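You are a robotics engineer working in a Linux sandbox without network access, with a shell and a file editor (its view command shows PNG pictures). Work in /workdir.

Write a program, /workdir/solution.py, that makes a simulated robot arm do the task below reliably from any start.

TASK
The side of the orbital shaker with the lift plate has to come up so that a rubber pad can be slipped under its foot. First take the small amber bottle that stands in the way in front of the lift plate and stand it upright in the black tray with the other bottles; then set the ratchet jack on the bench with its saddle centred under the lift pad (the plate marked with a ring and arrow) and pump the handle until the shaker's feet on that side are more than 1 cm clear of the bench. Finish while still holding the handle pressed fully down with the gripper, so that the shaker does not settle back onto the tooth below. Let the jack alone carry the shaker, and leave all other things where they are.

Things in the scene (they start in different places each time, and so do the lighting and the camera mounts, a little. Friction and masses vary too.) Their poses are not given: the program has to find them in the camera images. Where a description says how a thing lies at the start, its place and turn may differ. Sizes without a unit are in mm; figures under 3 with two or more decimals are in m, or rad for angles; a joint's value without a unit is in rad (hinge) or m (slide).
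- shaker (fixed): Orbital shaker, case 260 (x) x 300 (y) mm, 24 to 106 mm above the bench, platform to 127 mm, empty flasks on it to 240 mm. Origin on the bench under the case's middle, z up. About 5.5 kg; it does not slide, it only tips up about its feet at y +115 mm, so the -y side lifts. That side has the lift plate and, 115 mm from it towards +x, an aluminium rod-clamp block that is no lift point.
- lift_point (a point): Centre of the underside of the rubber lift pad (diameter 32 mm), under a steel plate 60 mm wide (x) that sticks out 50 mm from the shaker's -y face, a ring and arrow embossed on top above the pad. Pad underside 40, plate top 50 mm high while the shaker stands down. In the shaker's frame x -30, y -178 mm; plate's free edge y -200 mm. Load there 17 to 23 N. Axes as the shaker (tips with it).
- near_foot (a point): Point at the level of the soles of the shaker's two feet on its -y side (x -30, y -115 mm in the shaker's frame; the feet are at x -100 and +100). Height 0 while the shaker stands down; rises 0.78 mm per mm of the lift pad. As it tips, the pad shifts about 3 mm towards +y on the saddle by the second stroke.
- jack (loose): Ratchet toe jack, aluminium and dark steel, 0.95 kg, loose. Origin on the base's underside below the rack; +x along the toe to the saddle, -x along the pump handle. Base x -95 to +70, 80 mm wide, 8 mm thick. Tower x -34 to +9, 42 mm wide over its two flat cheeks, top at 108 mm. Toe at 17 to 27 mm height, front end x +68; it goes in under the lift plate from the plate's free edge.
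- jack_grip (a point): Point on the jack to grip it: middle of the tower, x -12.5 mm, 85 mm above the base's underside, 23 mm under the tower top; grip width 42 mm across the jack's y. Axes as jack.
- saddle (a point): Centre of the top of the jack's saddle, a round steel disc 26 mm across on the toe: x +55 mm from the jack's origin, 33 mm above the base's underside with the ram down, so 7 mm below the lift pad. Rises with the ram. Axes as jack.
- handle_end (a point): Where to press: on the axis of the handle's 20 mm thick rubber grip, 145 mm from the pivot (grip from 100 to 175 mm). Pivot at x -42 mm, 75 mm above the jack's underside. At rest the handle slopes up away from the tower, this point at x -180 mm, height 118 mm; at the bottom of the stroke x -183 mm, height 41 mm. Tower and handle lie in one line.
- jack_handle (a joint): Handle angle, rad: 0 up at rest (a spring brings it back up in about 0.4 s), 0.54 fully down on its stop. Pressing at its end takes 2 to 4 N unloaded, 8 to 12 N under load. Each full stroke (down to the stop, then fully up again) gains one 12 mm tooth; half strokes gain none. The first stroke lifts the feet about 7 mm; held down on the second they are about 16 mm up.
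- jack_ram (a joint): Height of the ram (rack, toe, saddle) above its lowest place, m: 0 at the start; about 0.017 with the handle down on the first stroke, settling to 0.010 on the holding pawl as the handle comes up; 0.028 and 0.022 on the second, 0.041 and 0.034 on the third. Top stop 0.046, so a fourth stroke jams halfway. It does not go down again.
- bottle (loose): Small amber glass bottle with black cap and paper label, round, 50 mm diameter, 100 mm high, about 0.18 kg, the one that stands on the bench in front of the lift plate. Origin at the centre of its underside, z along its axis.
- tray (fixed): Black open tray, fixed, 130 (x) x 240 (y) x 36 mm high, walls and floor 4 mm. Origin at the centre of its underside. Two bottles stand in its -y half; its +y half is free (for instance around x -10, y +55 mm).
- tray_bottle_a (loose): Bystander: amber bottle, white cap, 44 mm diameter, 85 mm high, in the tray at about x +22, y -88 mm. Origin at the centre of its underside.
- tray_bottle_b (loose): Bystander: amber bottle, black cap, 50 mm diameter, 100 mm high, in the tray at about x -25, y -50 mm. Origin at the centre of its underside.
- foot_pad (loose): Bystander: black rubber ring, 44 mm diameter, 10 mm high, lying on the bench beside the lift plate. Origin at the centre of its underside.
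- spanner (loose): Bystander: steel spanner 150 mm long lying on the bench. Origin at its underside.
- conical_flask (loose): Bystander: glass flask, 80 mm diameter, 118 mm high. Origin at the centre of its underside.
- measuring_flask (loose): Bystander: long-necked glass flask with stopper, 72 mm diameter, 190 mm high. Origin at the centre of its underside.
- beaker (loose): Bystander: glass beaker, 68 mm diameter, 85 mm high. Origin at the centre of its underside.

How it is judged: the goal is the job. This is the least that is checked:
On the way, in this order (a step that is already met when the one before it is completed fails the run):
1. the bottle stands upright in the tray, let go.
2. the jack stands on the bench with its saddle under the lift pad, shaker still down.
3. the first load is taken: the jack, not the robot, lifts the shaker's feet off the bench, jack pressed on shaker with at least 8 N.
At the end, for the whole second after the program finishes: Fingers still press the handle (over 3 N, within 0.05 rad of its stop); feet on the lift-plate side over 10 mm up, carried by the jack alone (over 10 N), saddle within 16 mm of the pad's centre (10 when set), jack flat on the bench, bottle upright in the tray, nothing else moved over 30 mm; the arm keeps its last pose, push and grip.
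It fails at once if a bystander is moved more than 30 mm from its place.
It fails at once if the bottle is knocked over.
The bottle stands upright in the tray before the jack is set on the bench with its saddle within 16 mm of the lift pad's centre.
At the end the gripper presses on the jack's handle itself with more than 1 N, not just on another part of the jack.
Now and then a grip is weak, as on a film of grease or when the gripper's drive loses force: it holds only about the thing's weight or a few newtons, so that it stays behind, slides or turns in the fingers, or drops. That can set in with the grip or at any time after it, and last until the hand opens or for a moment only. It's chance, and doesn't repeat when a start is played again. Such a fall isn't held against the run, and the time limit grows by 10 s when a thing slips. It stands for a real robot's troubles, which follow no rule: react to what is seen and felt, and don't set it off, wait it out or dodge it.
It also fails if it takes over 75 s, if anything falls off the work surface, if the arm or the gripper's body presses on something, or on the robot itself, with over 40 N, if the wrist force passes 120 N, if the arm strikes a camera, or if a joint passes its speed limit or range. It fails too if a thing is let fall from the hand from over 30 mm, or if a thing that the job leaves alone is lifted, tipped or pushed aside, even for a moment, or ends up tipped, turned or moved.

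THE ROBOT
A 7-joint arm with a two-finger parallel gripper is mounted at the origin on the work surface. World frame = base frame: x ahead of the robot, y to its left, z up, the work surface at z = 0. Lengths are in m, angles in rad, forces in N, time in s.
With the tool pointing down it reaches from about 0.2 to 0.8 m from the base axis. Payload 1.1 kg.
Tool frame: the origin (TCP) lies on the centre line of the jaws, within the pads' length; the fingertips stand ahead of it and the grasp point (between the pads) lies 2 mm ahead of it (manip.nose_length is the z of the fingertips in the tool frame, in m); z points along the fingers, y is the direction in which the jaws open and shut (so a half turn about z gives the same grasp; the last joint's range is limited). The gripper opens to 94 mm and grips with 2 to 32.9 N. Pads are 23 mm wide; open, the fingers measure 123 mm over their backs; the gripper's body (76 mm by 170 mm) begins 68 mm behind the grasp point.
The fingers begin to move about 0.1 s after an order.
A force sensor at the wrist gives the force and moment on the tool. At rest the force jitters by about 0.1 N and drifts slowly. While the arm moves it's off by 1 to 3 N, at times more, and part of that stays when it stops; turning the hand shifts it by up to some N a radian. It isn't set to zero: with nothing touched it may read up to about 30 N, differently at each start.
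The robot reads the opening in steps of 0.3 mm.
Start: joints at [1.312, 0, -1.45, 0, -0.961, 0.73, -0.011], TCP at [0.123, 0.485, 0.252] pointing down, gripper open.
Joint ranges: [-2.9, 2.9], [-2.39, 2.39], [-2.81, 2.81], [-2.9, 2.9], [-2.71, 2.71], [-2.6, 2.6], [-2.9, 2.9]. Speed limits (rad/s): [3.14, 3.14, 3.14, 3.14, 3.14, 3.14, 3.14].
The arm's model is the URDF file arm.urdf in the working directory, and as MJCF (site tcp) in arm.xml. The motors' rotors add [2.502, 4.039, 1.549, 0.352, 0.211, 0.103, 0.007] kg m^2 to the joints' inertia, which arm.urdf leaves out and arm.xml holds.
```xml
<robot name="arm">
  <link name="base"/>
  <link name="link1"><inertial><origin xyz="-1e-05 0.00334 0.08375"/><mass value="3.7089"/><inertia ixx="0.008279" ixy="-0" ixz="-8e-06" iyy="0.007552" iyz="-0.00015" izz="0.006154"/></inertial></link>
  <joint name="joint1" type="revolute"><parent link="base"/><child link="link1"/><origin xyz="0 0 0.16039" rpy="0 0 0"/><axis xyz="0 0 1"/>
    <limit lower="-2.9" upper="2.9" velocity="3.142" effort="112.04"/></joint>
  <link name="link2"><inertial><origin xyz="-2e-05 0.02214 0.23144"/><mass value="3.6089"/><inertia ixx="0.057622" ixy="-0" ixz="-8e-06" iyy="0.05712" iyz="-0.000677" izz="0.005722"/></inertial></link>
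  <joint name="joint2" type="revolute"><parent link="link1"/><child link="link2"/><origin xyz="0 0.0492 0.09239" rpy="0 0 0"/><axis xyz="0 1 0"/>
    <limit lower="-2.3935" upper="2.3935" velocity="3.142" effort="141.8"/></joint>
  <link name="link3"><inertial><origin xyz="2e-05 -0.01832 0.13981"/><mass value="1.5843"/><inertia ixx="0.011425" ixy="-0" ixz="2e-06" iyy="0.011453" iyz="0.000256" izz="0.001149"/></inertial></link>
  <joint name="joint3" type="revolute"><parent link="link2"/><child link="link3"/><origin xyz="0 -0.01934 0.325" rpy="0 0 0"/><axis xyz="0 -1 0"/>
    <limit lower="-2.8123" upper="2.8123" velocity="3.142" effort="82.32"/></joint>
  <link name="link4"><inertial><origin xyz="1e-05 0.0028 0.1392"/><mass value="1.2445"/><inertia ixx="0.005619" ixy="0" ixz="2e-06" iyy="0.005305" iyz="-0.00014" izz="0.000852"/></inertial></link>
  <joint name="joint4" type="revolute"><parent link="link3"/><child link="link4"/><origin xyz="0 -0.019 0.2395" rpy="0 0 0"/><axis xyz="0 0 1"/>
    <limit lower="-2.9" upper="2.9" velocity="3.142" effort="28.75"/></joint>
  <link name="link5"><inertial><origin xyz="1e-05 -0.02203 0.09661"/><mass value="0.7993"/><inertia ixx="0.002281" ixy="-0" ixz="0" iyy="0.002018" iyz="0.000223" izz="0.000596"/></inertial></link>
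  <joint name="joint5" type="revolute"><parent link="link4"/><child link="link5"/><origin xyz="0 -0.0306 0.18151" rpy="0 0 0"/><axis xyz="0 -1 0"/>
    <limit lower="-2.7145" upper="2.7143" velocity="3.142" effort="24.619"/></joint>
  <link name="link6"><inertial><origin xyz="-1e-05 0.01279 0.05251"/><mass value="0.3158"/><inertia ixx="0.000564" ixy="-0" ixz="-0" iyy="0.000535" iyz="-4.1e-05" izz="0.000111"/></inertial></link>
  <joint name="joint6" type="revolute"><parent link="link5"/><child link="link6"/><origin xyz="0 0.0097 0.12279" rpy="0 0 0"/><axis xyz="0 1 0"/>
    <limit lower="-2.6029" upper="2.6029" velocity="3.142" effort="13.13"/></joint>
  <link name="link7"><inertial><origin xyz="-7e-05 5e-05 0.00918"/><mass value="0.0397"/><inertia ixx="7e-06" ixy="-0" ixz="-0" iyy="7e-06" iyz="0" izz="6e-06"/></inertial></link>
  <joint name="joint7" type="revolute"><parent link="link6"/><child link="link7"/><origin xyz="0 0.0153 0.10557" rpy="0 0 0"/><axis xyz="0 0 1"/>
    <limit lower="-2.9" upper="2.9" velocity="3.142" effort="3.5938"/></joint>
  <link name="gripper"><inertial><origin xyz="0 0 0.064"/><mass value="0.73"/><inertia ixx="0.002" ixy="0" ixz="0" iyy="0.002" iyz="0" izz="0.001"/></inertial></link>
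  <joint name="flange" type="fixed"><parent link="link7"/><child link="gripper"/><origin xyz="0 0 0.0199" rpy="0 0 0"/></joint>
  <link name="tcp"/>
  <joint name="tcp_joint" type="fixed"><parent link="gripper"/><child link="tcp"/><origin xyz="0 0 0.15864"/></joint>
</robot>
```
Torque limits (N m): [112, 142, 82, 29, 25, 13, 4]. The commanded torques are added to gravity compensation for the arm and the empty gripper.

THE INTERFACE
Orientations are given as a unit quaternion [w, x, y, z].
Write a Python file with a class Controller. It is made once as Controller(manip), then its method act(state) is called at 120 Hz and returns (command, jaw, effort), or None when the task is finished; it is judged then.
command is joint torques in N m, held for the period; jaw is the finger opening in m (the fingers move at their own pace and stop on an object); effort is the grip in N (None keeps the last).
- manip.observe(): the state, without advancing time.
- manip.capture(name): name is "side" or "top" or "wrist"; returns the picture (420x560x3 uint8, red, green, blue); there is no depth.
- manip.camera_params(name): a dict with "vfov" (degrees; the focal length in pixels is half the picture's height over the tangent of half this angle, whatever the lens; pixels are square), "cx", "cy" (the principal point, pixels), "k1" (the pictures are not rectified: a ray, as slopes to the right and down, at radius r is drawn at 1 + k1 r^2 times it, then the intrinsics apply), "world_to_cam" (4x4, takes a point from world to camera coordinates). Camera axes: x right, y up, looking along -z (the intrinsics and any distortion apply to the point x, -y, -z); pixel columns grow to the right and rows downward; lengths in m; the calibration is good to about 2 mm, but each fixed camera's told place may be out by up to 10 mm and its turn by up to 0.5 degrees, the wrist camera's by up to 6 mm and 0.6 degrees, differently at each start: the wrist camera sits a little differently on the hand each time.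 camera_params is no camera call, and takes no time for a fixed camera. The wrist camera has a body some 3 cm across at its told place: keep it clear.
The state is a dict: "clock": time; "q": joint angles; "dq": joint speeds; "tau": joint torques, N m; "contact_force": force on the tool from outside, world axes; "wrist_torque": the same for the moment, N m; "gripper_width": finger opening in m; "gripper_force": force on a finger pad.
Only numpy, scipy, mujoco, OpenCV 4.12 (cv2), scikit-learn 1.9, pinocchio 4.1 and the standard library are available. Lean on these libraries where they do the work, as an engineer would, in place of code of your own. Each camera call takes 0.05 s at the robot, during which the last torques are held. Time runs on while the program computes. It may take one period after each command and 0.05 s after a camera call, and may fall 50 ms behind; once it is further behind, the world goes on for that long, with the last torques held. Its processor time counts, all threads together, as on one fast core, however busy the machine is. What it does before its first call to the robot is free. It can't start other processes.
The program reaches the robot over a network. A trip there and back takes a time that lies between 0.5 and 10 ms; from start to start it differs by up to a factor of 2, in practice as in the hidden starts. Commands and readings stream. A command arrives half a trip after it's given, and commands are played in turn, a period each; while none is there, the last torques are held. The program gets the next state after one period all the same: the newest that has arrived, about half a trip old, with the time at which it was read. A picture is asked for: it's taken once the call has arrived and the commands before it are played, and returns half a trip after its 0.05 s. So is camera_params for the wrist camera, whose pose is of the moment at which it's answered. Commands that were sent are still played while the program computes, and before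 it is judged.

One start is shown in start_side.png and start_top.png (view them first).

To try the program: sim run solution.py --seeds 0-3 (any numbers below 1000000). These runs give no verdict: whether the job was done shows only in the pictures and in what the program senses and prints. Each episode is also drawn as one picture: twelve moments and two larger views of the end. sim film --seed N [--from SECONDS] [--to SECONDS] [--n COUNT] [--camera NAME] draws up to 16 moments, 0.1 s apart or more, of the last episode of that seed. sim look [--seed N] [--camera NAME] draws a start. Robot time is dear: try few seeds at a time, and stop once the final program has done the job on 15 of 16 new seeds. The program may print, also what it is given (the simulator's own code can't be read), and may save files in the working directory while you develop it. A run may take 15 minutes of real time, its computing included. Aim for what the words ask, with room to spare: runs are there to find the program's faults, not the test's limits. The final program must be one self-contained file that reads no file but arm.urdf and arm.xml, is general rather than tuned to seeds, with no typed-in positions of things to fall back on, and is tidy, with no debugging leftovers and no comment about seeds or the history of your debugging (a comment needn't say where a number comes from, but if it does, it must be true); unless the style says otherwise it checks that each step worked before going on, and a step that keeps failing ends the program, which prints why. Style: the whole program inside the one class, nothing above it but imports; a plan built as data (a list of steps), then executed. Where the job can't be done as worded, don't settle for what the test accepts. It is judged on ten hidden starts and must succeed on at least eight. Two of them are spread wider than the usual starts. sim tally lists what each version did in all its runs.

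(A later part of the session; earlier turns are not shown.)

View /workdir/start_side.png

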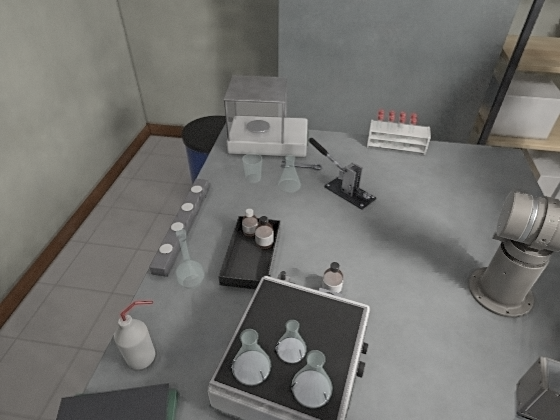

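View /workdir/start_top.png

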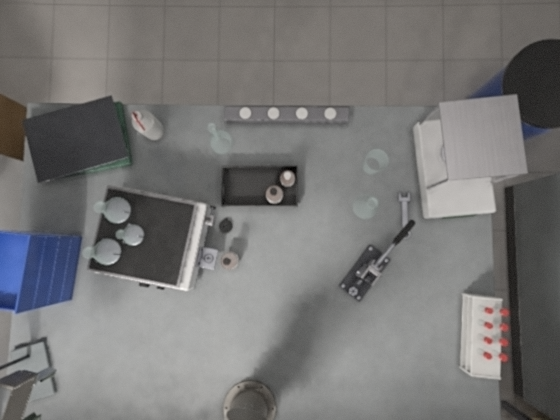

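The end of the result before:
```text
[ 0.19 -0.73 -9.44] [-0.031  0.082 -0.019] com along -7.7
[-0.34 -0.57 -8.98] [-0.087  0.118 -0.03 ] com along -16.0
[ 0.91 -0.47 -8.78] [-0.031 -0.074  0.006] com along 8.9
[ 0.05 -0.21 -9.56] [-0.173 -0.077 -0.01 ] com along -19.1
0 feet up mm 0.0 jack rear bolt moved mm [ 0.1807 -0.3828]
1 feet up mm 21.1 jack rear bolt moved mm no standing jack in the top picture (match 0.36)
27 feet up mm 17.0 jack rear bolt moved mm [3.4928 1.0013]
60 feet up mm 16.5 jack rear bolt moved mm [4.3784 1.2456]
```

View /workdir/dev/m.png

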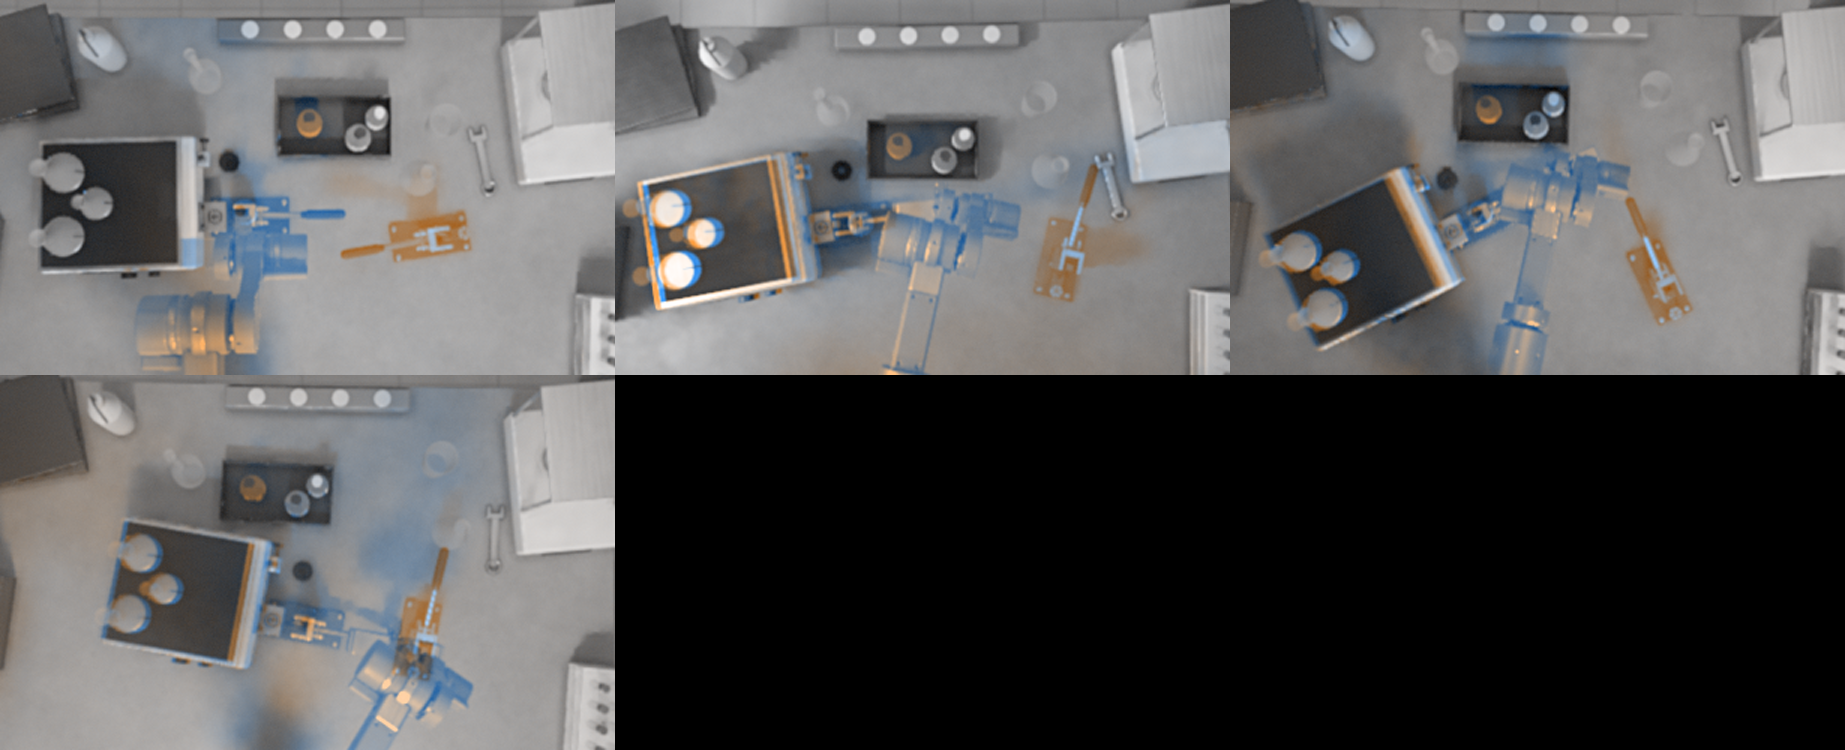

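```bash
cd /workdir; cat solution.py dev/tail.py > dev/t.py; sim run dev/t.py --seeds 100-105 > dev/out.txt; grep -v " top 0" dev/out.txt | grep -vE "^ +\[ *[0-9.]+ s\] (survey|calibrate|find|grip|carry|check|slide|pump)" | cut -c1-150
```

```text
seed 100: ran (40.42 s, 0.59 s of it while the program computed)
  peaks (forces smoothed over 0.04 s; joint_speed as a share of its limit): {'wrist_N': 19.71, 'joint_speed': 0.74}
  printed:
         pad wrist 0.74 [ 0.4714  0.1353 -0.0934]
         tray wrist 0.67 [ 0.7003 -0.0805  0.0071]
         pad wrist 0.74 [ 0.4714  0.1461 -0.0934]
         bottle wrist 0.67 [ 0.4793  0.0734 -0.0934]
         set down 0.2
         bottle wrist 0.6 [ 0.7094 -0.0294  0.0029]
         jack wrist 0.64 [ 0.472  -0.3296 -2.3575]
         set down 0.1
         set down 0.1
         jack wrist 0.72 [0.4681 0.0859 1.4774]
         pad wrist 0.75 [ 0.4722  0.1407 -0.0934]
    [ 31.1 s] jack set, saddle 0.3 mm from the pad's centre
    [ 34.6 s] stroke to 0.53 rad, 12.6 N from 0.31 rad on
    [ 38.3 s] stroke to 0.53 rad, 12.9 N from 0.13 rad on
    [ 39.0 s] holding at 0.53 rad with 20.3 N
    [ 39.0 s] done: the shaker is up and the handle is held down
    {'shaker': array([ 0.5177,  0.3151, -0.0934]), 'tray': array([ 0.7046, -0.0794,  0.0029]), 'jack': array([0.4667, 0.0863, 1.4776]), 'pad': array([
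    dev/run_704_79.pkl
seed 101: ran (37.64 s, 0.51 s of it while the program computed)
  peaks (forces smoothed over 0.04 s; joint_speed as a share of its limit): {'wrist_N': 18.41, 'joint_speed': 0.74}
  printed:
         pad wrist 0.82 [0.5368 0.1616 0.0196]
         tray wrist 0.74 [ 0.6973 -0.161  -0.0105]
         pad wrist 0.8 [0.5355 0.1705 0.0196]
         bottle wrist 0.75 [0.532  0.1081 0.0196]
         set down 0.1
         bottle wrist 0.71 [ 0.7073 -0.1088 -0.0088]
         jack wrist 0.69 [ 0.4007 -0.2658  2.4124]
         set down 0.2
         set down 0.2
         jack wrist 0.76 [0.5368 0.1115 1.5904]
         pad wrist 0.82 [0.5357 0.1674 0.0196]
    [ 28.4 s] jack set, saddle 0.3 mm from the pad's centre
    [ 31.9 s] stroke to 0.53 rad, 11.4 N from 0.31 rad on
    [ 35.5 s] stroke to 0.53 rad, 11.7 N from 0.13 rad on
    [ 36.2 s] holding at 0.53 rad with 18.8 N
    [ 36.2 s] done: the shaker is up and the handle is held down
    {'shaker': array([0.5622, 0.345 , 0.0196]), 'tray': array([ 0.7019, -0.1588, -0.0088]), 'jack': array([0.5374, 0.112 , 1.5937]), 'pad': array([0.5
    dev/run_701_158.pkl
seed 102: ran (35.9 s, 0.68 s of it while the program computed)
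  peaks (forces smoothed over 0.04 s; joint_speed as a share of its limit): {'wrist_N': 18.81, 'joint_speed': 0.73}
  printed:
         pad wrist 0.78 [0.4665 0.1178 0.4256]
         tray wrist 0.58 [ 0.6847 -0.1332  0.0248]
         pad wrist 0.77 [0.4675 0.1153 0.4256]
         bottle wrist 0.65 [0.5009 0.0566 0.4256]
         set down 2.8
         bottle wrist 0.6 [ 0.6856 -0.0822  0.0253]
         jack wrist 0.69 [ 0.454  -0.1874  1.5527]
         set down 0.2
         set down 0.2
         jack wrist 0.79 [0.4847 0.0647 1.9091]
         pad wrist 0.8 [0.4665 0.1166 0.4256]
    [ 26.5 s] jack set, saddle 0.7 mm from the pad's centre
    [ 30.1 s] stroke to 0.53 rad, 11.9 N from 0.31 rad on
    [ 33.8 s] stroke to 0.53 rad, 12.0 N from 0.13 rad on
    [ 34.5 s] holding at 0.53 rad with 19.1 N
    [ 34.5 s] done: the shaker is up and the handle is held down
    {'shaker': array([0.4203, 0.2911, 0.4256]), 'tray': array([ 0.6819, -0.1323,  0.0253]), 'jack': array([0.4843, 0.0653, 1.9109]), 'pad': array([0.4
    dev/run_681_132.pkl
seed 103: ran (20.26 s, 0.41 s of it while the program computed)
  peaks (forces smoothed over 0.04 s; joint_speed as a share of its limit): {'wrist_N': 1.48, 'joint_speed': 0.73}
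  printed:
         pad wrist 0.73 [ 0.4331  0.0066 -0.0232]
         tray wrist 0.47 [ 0.7076 -0.0775  0.0561]
    [  5.4 s] 'calibrate' failed: no standing tray in the wrist picture (match 0.47)
         pad wrist 0.74 [ 0.4327  0.0065 -0.0232]
         tray wrist 0.46 [ 0.7076 -0.0775  0.0561]
    [  9.9 s] 'calibrate' failed: no standing tray in the wrist picture (match 0.46)
         pad wrist 0.74 [ 0.4327  0.0065 -0.0232]
         tray wrist 0.47 [ 0.7076 -0.0775  0.0561]
    [ 14.2 s] 'calibrate' failed: no standing tray in the wrist picture (match 0.47)
         pad wrist 0.74 [ 0.4327  0.0066 -0.0232]
         tray wrist 0.47 [ 0.7076 -0.0775  0.0561]
    [ 18.5 s] 'calibrate' failed: no standing tray in the wrist picture (match 0.47)
    [ 18.8 s] giving up, 'calibrate' keeps failing: no standing tray in the wrist picture (match 0.47)
    {'shaker': array([ 0.4632,  0.2028, -0.0232]), 'tray': array([ 0.7116, -0.0575,  0.0561]), 'jack': array([ 0.4257, -0.2756,  1.7071]), 'pad': arra
    dev/run_711_57.pkl
seed 104: ran (35.99 s, 0.31 s of it while the program computed)
  peaks (forces smoothed over 0.04 s; joint_speed as a share of its limit): {'wrist_N': 19.51, 'joint_speed': 0.73}
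  printed:
         pad wrist 0.72 [0.4865 0.057  0.0386]
         tray wrist 0.78 [ 0.66   -0.137   0.0045]
         pad wrist 0.7 [0.4871 0.0649 0.0386]
         bottle wrist 0.7 [ 0.4854 -0.0015  0.0386]
         set down 5.6
         bottle wrist 0.59 [ 0.6696 -0.0864  0.006 ]
         jack wrist 0.62 [ 0.4782 -0.3398  1.1886]
         set down 0.2
         set down 0.2
         jack wrist 0.72 [0.4886 0.0063 1.6094]
         pad wrist 0.76 [0.4865 0.0613 0.0386]
    [ 26.6 s] jack set, saddle 0.2 mm from the pad's centre
    [ 30.2 s] stroke to 0.53 rad, 12.3 N from 0.31 rad on
    [ 33.8 s] stroke to 0.53 rad, 12.6 N from 0.12 rad on
    [ 34.5 s] holding at 0.53 rad with 19.9 N
    [ 34.5 s] done: the shaker is up and the handle is held down
    {'shaker': array([0.5096, 0.2403, 0.0386]), 'tray': array([ 0.6629, -0.1365,  0.006 ]), 'jack': array([0.4888, 0.0067, 1.6085]), 'pad': array([0.4
    dev/run_662_136.pkl
seed 105: ran (39.96 s, 0.47 s of it while the program computed)
  peaks (forces smoothed over 0.04 s; joint_speed as a share of its limit): {'wrist_N': 20.71, 'joint_speed': 0.74}
  printed:
         pad wrist 0.76 [ 0.4852  0.1221 -0.2381]
         tray wrist 0.68 [ 0.652  -0.1332  0.021 ]
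         pad wrist 0.77 [ 0.4747  0.1246 -0.2381]
         bottle wrist 0.64 [ 0.4604  0.0495 -0.2381]
         set down 0.2
         bottle wrist 0.54 [ 0.6559 -0.0749  0.0279]
         jack wrist 0.62 [ 0.3577 -0.309  -2.3809]
         set down -0.2
         set down -0.2
         jack wrist 0.71 [0.4688 0.0698 1.3327]
         pad wrist 0.78 [ 0.4798  0.1242 -0.2381]
    [ 30.6 s] jack set, saddle 0.8 mm from the pad's centre
    [ 34.2 s] stroke to 0.53 rad, 13.5 N from 0.31 rad on
    [ 37.8 s] stroke to 0.53 rad, 13.2 N from 0.13 rad on
    [ 38.5 s] holding at 0.53 rad with 20.4 N
    [ 38.5 s] done: the shaker is up and the handle is held down
    {'shaker': array([ 0.5509,  0.2891, -0.2381]), 'tray': array([ 0.6523, -0.1271,  0.0279]), 'jack': array([0.4675, 0.07  , 1.3339]), 'pad': array([
    dev/run_652_127.pkl
seed 100 drawn, picture: /workdir/pics/film_13_100.png
seed 101 drawn, picture: /workdir/pics/film_13_101.png
seed 102 drawn, picture: /workdir/pics/film_13_102.png
seed 103 drawn, picture: /workdir/pics/film_13_103.png
seed 104 drawn, picture: /workdir/pics/film_13_104.png
seed 105 drawn, picture: /workdir/pics/film_13_105.png
6 run
```

```bash
cd /workdir; cat > dev/e.py <<'E'
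import sys;sys.path.insert(0,'dev')
from off import *
d=pickle.load(open('dev/run_711_57.pkl','rb'));S=[s for s in d['shots'] if 'light' in s]
c=C(Fake());c.sc=[];o=[]
for s in (S[0],S[2]):
    v=dict(s);im=v['light'];v['light']=np.log(v['light'].astype('f4')+8);c.mount=v['mount'];c.poses=dict(d['poses'])
    if s['camera']=='wrist':c.find_near(v,'tray',.04,.1);print(c.sc,c.poses['tray'])
    r=draw(c,v,cv2.cvtColor(im,cv2.COLOR_GRAY2RGB),['tray']);o.append(r[:600,200:900])
cv2.imwrite('dev/m2.png',np.hstack(o))
E
python3 dev/e.py; python3 dev/pl.py dev/run_662_136.pkl 8.5 15; cp dev/m.png dev/m3.png;  python3 dev/pl.py dev/run_681_132.pkl 8.5 15; python3 -c "
import cv2,numpy as np
cv2.imwrite('dev/m.png',cv2.resize(np.hstack([cv2.imread('dev/m3.png'),cv2.imread('dev/m.png')]),None,fx=.65,fy=.8,interpolation=cv2.INTER_AREA))"
```

View /workdir/dev/m2.png

View /workdir/dev/m.png

```text
['tray 0.65'] [ 0.7111 -0.0794  0.0017]
```

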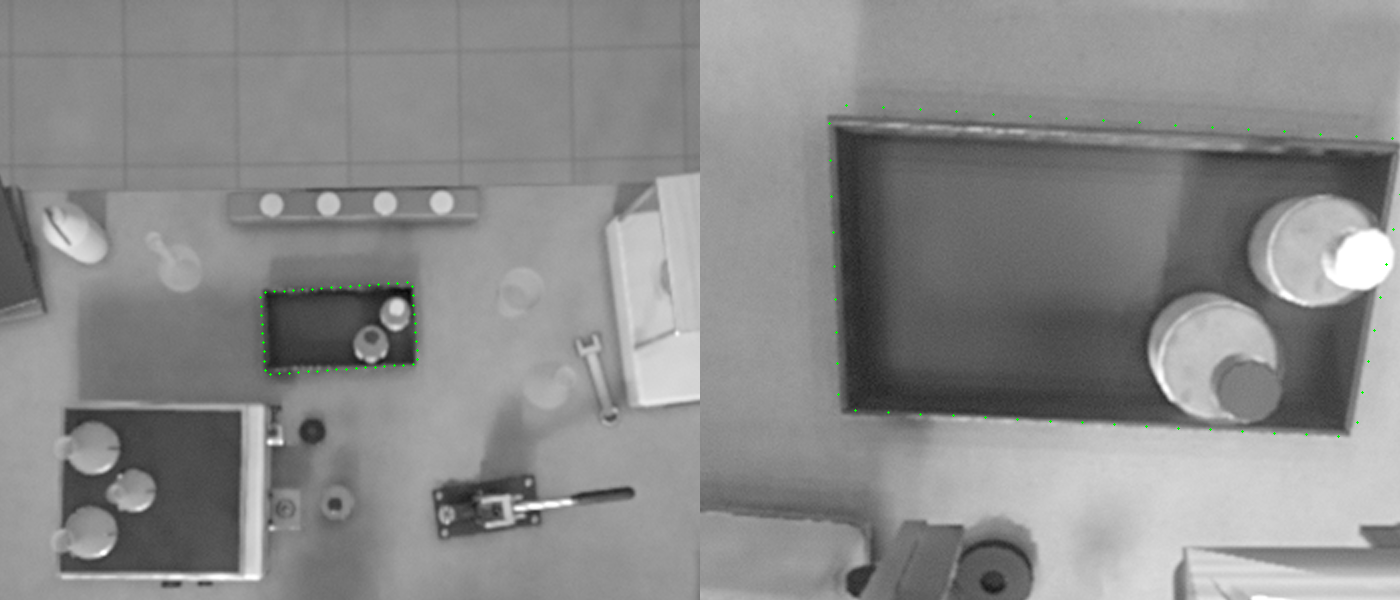

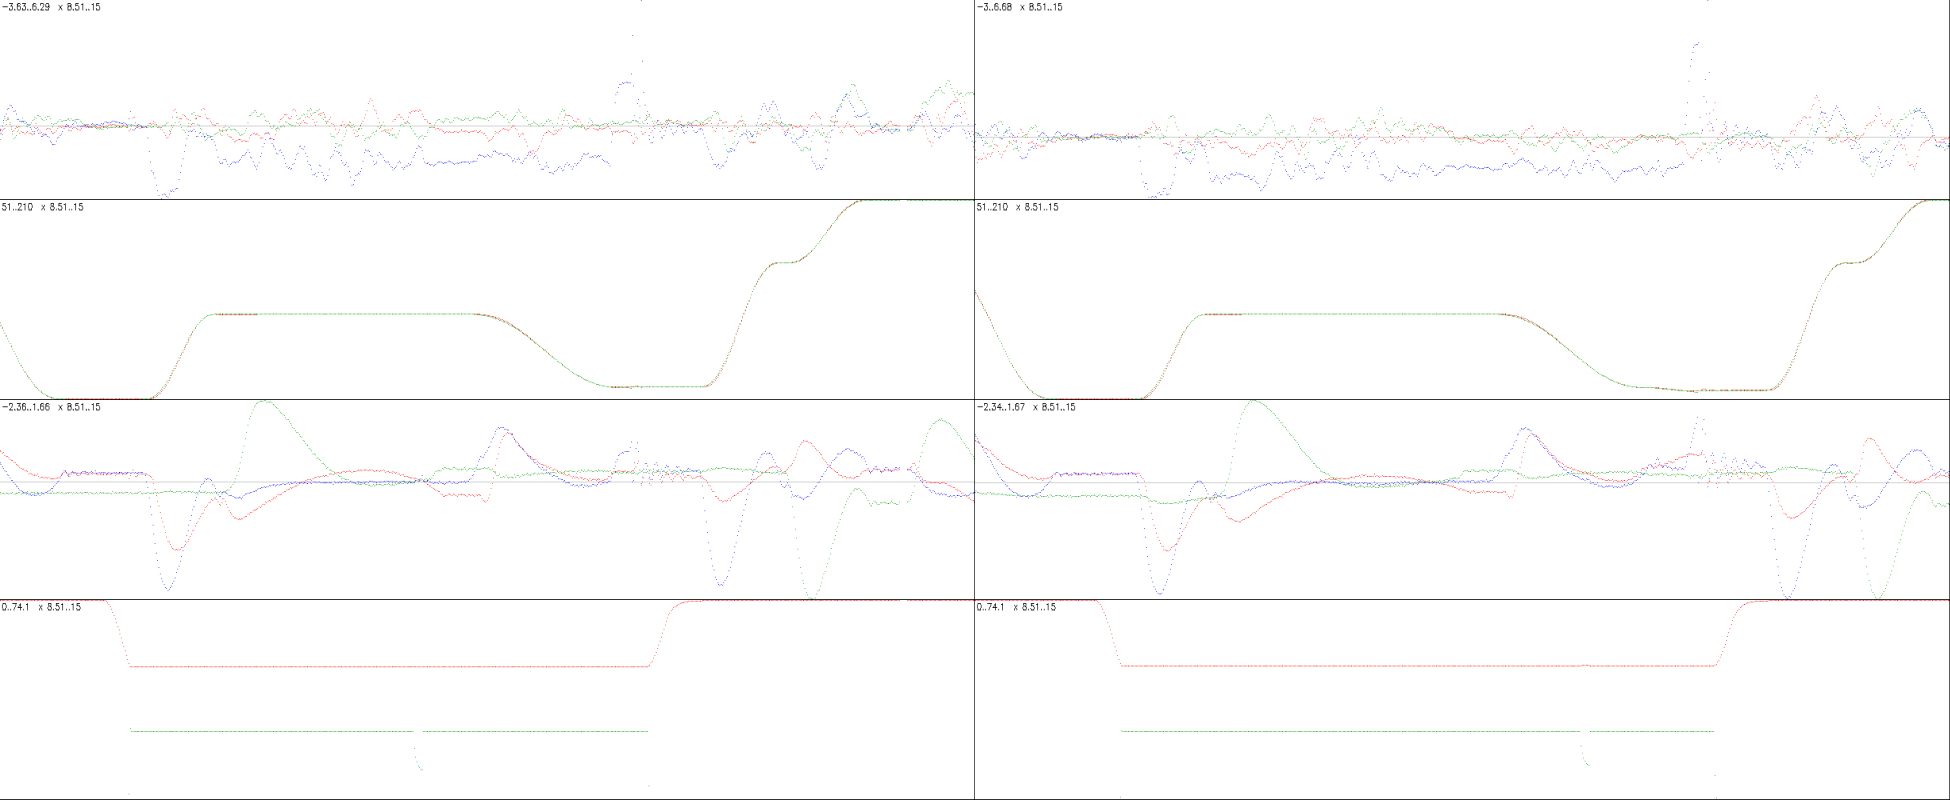

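```bash
cd /workdir; python3 - <<'E'
s=open('solution.py').read()
def R(a,b):
    global s
    assert s.count(a)==1,a
    s=s.replace(a,b)
a=s.index("        stations = [");b=s.index("    def look_at(")
s=s[:a]+'''        # (thing, hand pose, range of yaw and grid step of the search, first reach for edges)
        stations = [
            ("pad", self.look_pose(pad[:2], pad[2] + np.pi / 2, 0.0), 0.0, 0.001, 3),
            ("tray", self.look_pose(tray[:2], tray[2], 0.03), 0.12, 0.003, 9),
            ("pad", self.look_pose(bottle[:2], self.bottle_heading(), 0.0), 0.0, 0.001, 3),
        ]
        yield from self.rise(self.TRAVEL_Z)
        yield from self.move(self.at_height(self.TRAVEL_Z, stations[0][1]))
        sightings = []
        for name, station, turn, step, reach in stations:
            yield from self.move(station)
            view = yield from self.picture("wrist")
            self.find_near(view, name, 0.045, turn, step)
            sightings.append((name, view, self.edges(view, name, self.poses[name], reach)))
        self.fit_mount(sightings)
        self.fit_mount([(name, view, self.edges(view, name, self.poses[name], 3)) for name, view, _ in sightings])
        top_error = self.poses["pad"][:2] - self.to_world(self.poses["shaker"], self.PAD)
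        for name in ("shaker", "jack", "bottle"):
            self.poses[name][:2] += top_error

'''+s[b:]
R('{"shaker": 0.5, "tray": 0.5, "jack": 0.38, "pad": 0.4, "bottle": 0.35}','{"shaker": 0.45, "tray": 0.4, "jack": 0.38, "pad": 0.45, "bottle": 0.33}')
R('''        return np.r_[point - self.rotation(heading) @ camera, self.LOOK_Z, heading]''','''        height = self.LOOK_Z + 0.025 * (self.misses % 3)
        return np.r_[point - self.rotation(heading) @ camera, height, heading]''')
R('''over a point, or `lead` beyond it."""''','''over a point, or `lead` beyond it; a miss varies its height."""''')
R('''        if score < self.MIN_SCORE[name]:
''','''        if score < self.MIN_SCORE[name]:
            self.misses += 1
''')
R('''        self.poses = {}
''','''        self.poses = {}
        self.misses = 0
''')
R('''> 1.0 or np.linalg.norm((mount - self.told_mount)[:3, 3]) > 0.015:
''','''> 1.5 or np.linalg.norm((mount - self.told_mount)[:3, 3]) > 0.02:
            self.misses += 1
''')
open('solution.py','w').write(s)
E
cat > dev/e.py <<'E'
import sys,glob;sys.path.insert(0,'dev')
from off import *
for f in sorted(glob.glob('dev/run_*.pkl')):
    d=pickle.load(open(f,'rb'));S=[dict(s,light=np.log(s['light'].astype('f4')+8)) for s in d['shots'] if 'light' in s]
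    c=C(Fake());c.sc=[];c.poses={k:v.copy() for k,v in d['poses'].items()};c.mount=c.told_mount=S[0]['mount'];si=[];c.poses['tray'][2]+=.04
    for v,(n,t,st,r) in zip(S[1:],(('pad',0,.001,3),('tray',.12,.003,9),('pad',0,.001,3))):
        c.find_near(v,n,.045,t,st);si.append((n,v,c.edges(v,n,c.poses[n],r)))
    c.fit_mount(si);si=[(n,v,c.edges(v,n,c.poses[n],3)) for n,v,_ in si];c.fit_mount(si)
    o=[f[8:-4],c.sc[1],((c.mount-c.told_mount)[:3,3]*1e3).round(1),((S[-1]['mount']-c.told_mount)[:3,3]*1e3).round(1),[(len(e[0]),np.median(abs(c.misfit(v,e,c.poses[n]))).round(2).item()) for n,v,e in si]]
    if len(S)>7 and '711_57' not in f:
        c.find_near(S[-1],'jack',.03,.2);c.find_near(S[-1],'pad',.01,0,.001);e=c.edges(S[-1],'jack',c.poses['jack'],3)
        o+=[c.sc[-2],np.median(abs(c.misfit(S[-1],e,c.poses['jack']))).round(2),((c.to_world(c.poses['jack'],c.SADDLE)-c.poses['pad'][:2])*1e3).round(1)]
    print(*o)
E
python3 dev/e.py
```

```text
652_127 tray 0.69 [-2.1  5.  -8.6] [-0.8  4.7 -2.6] [(48, 0.45), (39, 1.02), (48, 0.46)] jack 0.63 0.75 [-0.7 -2.4]
662_136 tray 0.77 [-4.1 -0.6 -1.8] [-4.2 -0.6 -1.8] [(48, 0.27), (50, 0.22), (48, 0.24)] jack 0.73 0.25 [-0.1  0.3]
663_87 tray 0.67 [-4.3 -4.  -4.2] [-4.2 -4.   0.1] [(48, 0.23), (40, 0.56), (48, 0.28)] jack 0.66 0.5 [ 0.  -0.8]
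681_132 tray 0.65 [ -0.7   0.2 -13.4] [ 0.4  0.2 -5.6] [(48, 0.42), (43, 0.23), (48, 0.39)] jack 0.75 0.63 [ 0.9 -1.3]
701_158 tray 0.76 [-4.9  0.8 -3. ] [-4.9  0.7 -2.4] [(48, 0.28), (50, 0.73), (48, 0.24)] jack 0.79 0.5 [ 0.2 -0.3]
704_146 tray 0.74 [-6.   0.2 -6. ] [-5.3  1.1 -2. ] [(48, 0.49), (32, 0.46), (48, 0.27)] jack 0.67 0.62 [ 0.8 -1.9]
704_79 tray 0.70 [-5.1  0.9 -5.7] [-5.2  0.5 -2.3] [(48, 0.43), (41, 0.48), (48, 0.21)] jack 0.69 0.75 [ 0.1 -0.6]
705_16 tray 0.78 [ 2.2  4.7 -8.7] [ 2.5  4.3 -3.9] [(48, 0.43), (44, 0.4), (48, 0.42)] jack 0.72 0.63 [-0.5 -1.3]
711_57 tray 0.67 [-1.4 -0.  -7.2] [0. 0. 0.] [(48, 0.27), (36, 0.44), (48, 0.3)]
715_9 tray 0.71 [ -1.5   4.6 -10.2] [-1.   4.2 -2.7] [(48, 0.3), (49, 0.78), (48, 0.28)] jack 0.72 1.0 [ 1.6 -2.1]
```

```bash
cd /workdir; cat > dev/e.py <<'E'
import sys,glob;sys.path.insert(0,'dev')
from off import *
for f in sorted(glob.glob('dev/run_*.pkl')):
    if '711_57' in f:continue
    d=pickle.load(open(f,'rb'));S=[dict(s,light=np.log(s['light'].astype('f4')+8)) for s in d['shots'] if 'light' in s]
    c=C(Fake());c.sc=[];P=d['poses']
    for n in('shaker','tray'):c.find_anywhere(S[0],n)
    c.poses['pad']=P['pad'].copy();c.find_near(S[0],'pad',.03,0,.002);ring=c.poses['pad'][:2]
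    pad=c.to_world(c.poses['shaker'],c.PAD);sh=P['pad'][:2]-pad
    print(f[8:-4],c.sc[-1],'ring-padmodel',((ring-pad)*1e3).round(1),'tray err',((c.poses['tray'][:2]+sh-P['tray'][:2])*1e3).round(1),(c.wrap(2*(c.poses['tray'][2]-P['tray'][2]))/2).round(3))
E
python3 dev/e.py
```

```text
Traceback (most recent call last):
  File "/workdir/dev/e.py", line 8, in <module>
    c.poses['pad']=P['pad'].copy();c.find_near(S[0],'pad',.03,0,.002);ring=c.poses['pad'][:2]
                                   ~~~~~~~~~~~^^^^^^^^^^^^^^^^^^^^^^^
  File "/workdir/solution.py", line 684, in find_near
    self.find(view, name, pose[:2] - span, pose[:2] + span, yaws, step)
    ~~~~~~~~~^^^^^^^^^^^^^^^^^^^^^^^^^^^^^^^^^^^^^^^^^^^^^^^^^^^^^^^^^^
  File "/workdir/solution.py", line 691, in find
    raise self.Fault(f"no standing {name} in the {view['camera']} picture (match {score:.2f})")
solution.Controller.Fault: no standing pad in the top picture (match 0.18)
```

```bash
cd /workdir; sed -i "s/;c.find_near(S\[0\],'pad',.03,0,.002);/;/; s/ring-padmodel/shift/" dev/e.py; python3 dev/e.py
```

```text
652_127 tray 0.77 shift [-11.9 -12. ] tray err [-0.3  1.9] -0.009
662_136 tray 0.83 shift [ 9.4 -0.6] tray err [0.5 4.9] -0.002
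663_87 tray 0.77 shift [  6.4 -12.6] tray err [-2.5  2.2] 0.001
681_132 tray 0.74 shift [-7.5 -7.2] tray err [ 3.3 -0.2] -0.0
701_158 tray 0.80 shift [1.2 4.6] tray err [2.5 4.4] -0.001
704_146 tray 0.80 shift [-7.6 -2.3] tray err [0.8 0.1] -0.007
704_79 tray 0.71 shift [ 4.4 15.4] tray err [0.1 2.3] 0.003
705_16 tray 0.72 shift [-9.  5.] tray err [-0.5  0.7] 0.027
715_9 tray 0.77 shift [-6.4  5.1] tray err [-0.1 -0.5] -0.005
```

```bash
cd /workdir; python3 - <<'E'
s=open('solution.py').read()
def R(a,b):
    global s
    assert s.count(a)==1,a
    s=s.replace(a,b)
a=s.index("    def calibrate(");b=s.index("    def look_at(")
s=s[:a]+'''    def calibrate(self):
        """Fits the wrist camera's mount to three views of the ring, then corrects the rough poses."""
        pad = self.poses["pad"]
        stations = [
            self.look_pose(self.to_world(pad, [-0.12, 0]), pad[2] + np.pi / 2, 0.0),
            self.look_pose(pad[:2], pad[2], 0.0),
            self.look_pose(self.poses["bottle"][:2], self.bottle_heading(), 0.0),
        ]
        yield from self.rise(self.TRAVEL_Z)
        yield from self.move(self.at_height(self.TRAVEL_Z, stations[0]))
        sightings = []
        for station in stations:
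            yield from self.move(station)
            view = yield from self.picture("wrist")
            self.find_near(view, "pad", 0.045, step=0.001)
            sightings.append((view, self.edges(view, "pad", self.poses["pad"], 2)))
        self.fit_mount(sightings)
        top_error = self.poses["pad"][:2] - self.to_world(self.poses["shaker"], self.PAD)
        for name in ("shaker", "tray", "jack", "bottle"):
            self.poses[name][:2] += top_error

'''+s[b:]
a=s.index("    def fit_mount(");b=s.index("    # ------------------------------------------------------------------ plane geo")
s=s[:a]+'''    def fit_mount(self, sightings):
        """Adjusts the mount's shift and turn and the pad's place together, near the told mount."""
        scale = np.r_[[0.004] * 3, [0.005] * 3, [0.001] * 2]

        def unpack(values):
            values = values * scale
            error = np.eye(4)
            error[:3, :3], error[:3, 3] = cv2.Rodrigues(values[3:6])[0], values[:3]
            return self.told_mount @ error, self.poses["pad"] + np.r_[values[6:], 0]

        def residuals(values):
            mount, pad = unpack(values)
            misfits = [self.misfit(view, edges, pad, mount) for view, edges in sightings]
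            return np.concatenate([*misfits, 1.5 * values[:6]])

        values = least_squares(residuals, np.zeros(8), loss="soft_l1", xtol=1e-3).x
        mount, pad = unpack(values)
        if np.median(np.abs(residuals(values))) > 1.5 or np.linalg.norm((mount - self.told_mount)[:3, 3]) > 0.02:
            self.misses += 1
            raise self.Fault("the wrist camera's views do not agree")
        self.mount, self.poses["pad"] = mount, pad

'''+s[b:]
open('solution.py','w').write(s)
E
cat > dev/inj.py <<'E'

Logged=Controller
class Controller(Logged):
    # test only: emulated weak grips, with the grip-force reading left at its usual value
    def act(s,st):
        t=st['clock']
        if not hasattr(s,'ev'):s.ev={};s.t0={};s.step=''
        if s.held:
            s.t0.setdefault(s.held,t)
            if t-s.t0[s.held]>WHEN[s.held] and s.held not in s.ev:s.ev[s.held]=t;s.weak=s.held;print('INJECT',s.held,round(t,2),s.target.round(3))
        if getattr(s,'weak',None):
            if s.jaw>.01 or not s.held:s.weak=None
            else:st=dict(st,gripper_force=s.effort)
        return super().act(st)
    def inject(s,out):
        w=getattr(s,'weak',None)
        if w=='jack':return out[0],out[1],2.5
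        if w=='bottle':return out[0],(.0512 if s.state['clock']-s.ev[w]<.14 else 0),2.0
        return out
E
for x in "103 {'bottle':1.1,'jack':2.6}" "106 {'bottle':0.0,'jack':0.0}"; do set -- $x; (cat solution.py dev/tail.py dev/inj.py; echo "WHEN=$2") > dev/t.py; sim run dev/t.py --seeds $1 | grep -v " top 0"; done
```

```text
seed 103: ran (32.37 s, 0.37 s of it while the program computed)
  peaks (forces smoothed over 0.04 s; joint_speed as a share of its limit): {'wrist_N': 3.44, 'joint_speed': 0.73}
  printed:
    [  0.0 s] survey
    [  0.2 s] calibrate
         pad wrist 0.76 [ 0.4321  0.0066 -0.0232]
         pad wrist 0.71 [ 0.4244  0.0072 -0.0232]
         pad wrist 0.7 [ 0.4267  0.0157 -0.0232]
    [  6.9 s] find bottle
         bottle wrist 0.67 [ 0.4388 -0.0669 -0.0232]
    [  7.3 s] grip bottle
    [  9.5 s] carry bottle
    INJECT bottle 10.58 [ 0.438 -0.068  0.186 -1.594]
    [ 11.3 s] 'carry bottle' failed: the bottle slipped
    [ 11.3 s] find bottle
         bottle wrist 0.28 [ 0.4116 -0.0566 -0.0181]
    [ 16.6 s] 'find bottle' failed: no standing bottle in the wrist picture (match 0.28)
    [ 16.6 s] find bottle
         bottle wrist 0.28 [ 0.3728 -0.0453 -0.0181]
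    [ 21.5 s] 'find bottle' failed: no standing bottle in the wrist picture (match 0.28)
    [ 21.5 s] find bottle
         bottle wrist 0.29 [ 0.3731 -0.0456 -0.0181]
    [ 26.0 s] 'find bottle' failed: no standing bottle in the wrist picture (match 0.29)
    [ 26.0 s] find bottle
         bottle wrist 0.29 [ 0.3735 -0.0453 -0.0181]
    [ 30.9 s] 'find bottle' failed: no standing bottle in the wrist picture (match 0.29)
    [ 30.9 s] giving up, 'find bottle' keeps failing: no standing bottle in the wrist picture (match 0.29)
    {'shaker': array([ 0.4637,  0.1883, -0.0232]), 'tray': array([ 0.712 , -0.072 ,  0.0561]), 'jack': array([ 0.4261, -0.2901,  1.7071]), 'pad': array([ 0.4295,  0.0111, -0.0232]), 'bottle': array([ 0.3704, -0.0269, -0.0181])} [-0.0044  0.0034 -0.0013]
    dev/run_712_71.pkl
seed 103 drawn, picture: /workdir/pics/film_14_103.png
1 run
seed 106: ran (48.83 s, 0.56 s of it while the program computed)
  peaks (forces smoothed over 0.04 s; joint_speed as a share of its limit): {'wrist_N': 20.47, 'joint_speed': 0.74}
  printed:
    [  0.0 s] survey
    [  0.2 s] calibrate
         pad wrist 0.8 [0.5055 0.0577 0.0256]
         pad wrist 0.77 [0.5032 0.0592 0.0256]
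         pad wrist 0.74 [0.5046 0.061  0.0256]
    [  6.9 s] find bottle
         bottle wrist 0.64 [ 0.5199 -0.0174  0.0256]
    [  7.3 s] grip bottle
    [  9.4 s] carry bottle
    INJECT bottle 9.43 [ 0.52  -0.017  0.051 -1.545]
    [  9.8 s] 'carry bottle' failed: the bottle slipped
         set down 52.4
    [ 11.2 s] find bottle
         bottle wrist 0.63 [ 0.5204 -0.0172  0.0256]
    [ 12.0 s] grip bottle
    [ 14.1 s] carry bottle
         set down 0.2
    [ 18.7 s] check bottle
         bottle wrist 0.55 [ 0.6949 -0.079   0.0053]
    [ 19.5 s] find jack
         jack wrist 0.69 [ 0.4195 -0.2912 -1.9839]
    [ 22.5 s] grip jack
    [ 24.3 s] carry jack
    INJECT jack 24.31 [ 0.425 -0.279  0.087  1.156]
    [ 24.8 s] 'carry jack' failed: the jack did not come up with the hand
         set down 18.0
    [ 26.0 s] find jack
         jack wrist 0.7 [ 0.4202 -0.2909 -1.9857]
    [ 26.7 s] grip jack
    [ 28.5 s] carry jack
         set down 0.1
    [ 35.0 s] slide jack in
         set down 0.2
    [ 37.9 s] check jack
         jack wrist 0.8 [0.5061 0.0044 1.5964]
         pad wrist 0.79 [0.5047 0.0594 0.0256]
    [ 39.4 s] jack set, saddle 0.3 mm from the pad's centre
    [ 39.4 s] pump
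    [ 43.0 s] stroke to 0.53 rad, 12.9 N from 0.31 rad on
    [ 46.7 s] stroke to 0.53 rad, 13.5 N from 0.14 rad on
    [ 47.4 s] holding at 0.53 rad with 20.7 N
    [ 47.4 s] done: the shaker is up and the handle is held down
    {'shaker': array([0.5301, 0.2381, 0.0256]), 'tray': array([ 0.6902, -0.129 ,  0.0053]), 'jack': array([0.5062, 0.0051, 1.5964]), 'pad': array([0.5049, 0.0598, 0.0256]), 'bottle': array([ 0.6959, -0.0794,  0.0053])} [-0.0008  0.0006  0.0005]
    dev/run_690_129.pkl
seed 106 drawn, picture: /workdir/pics/film_15_106.png
1 run
```

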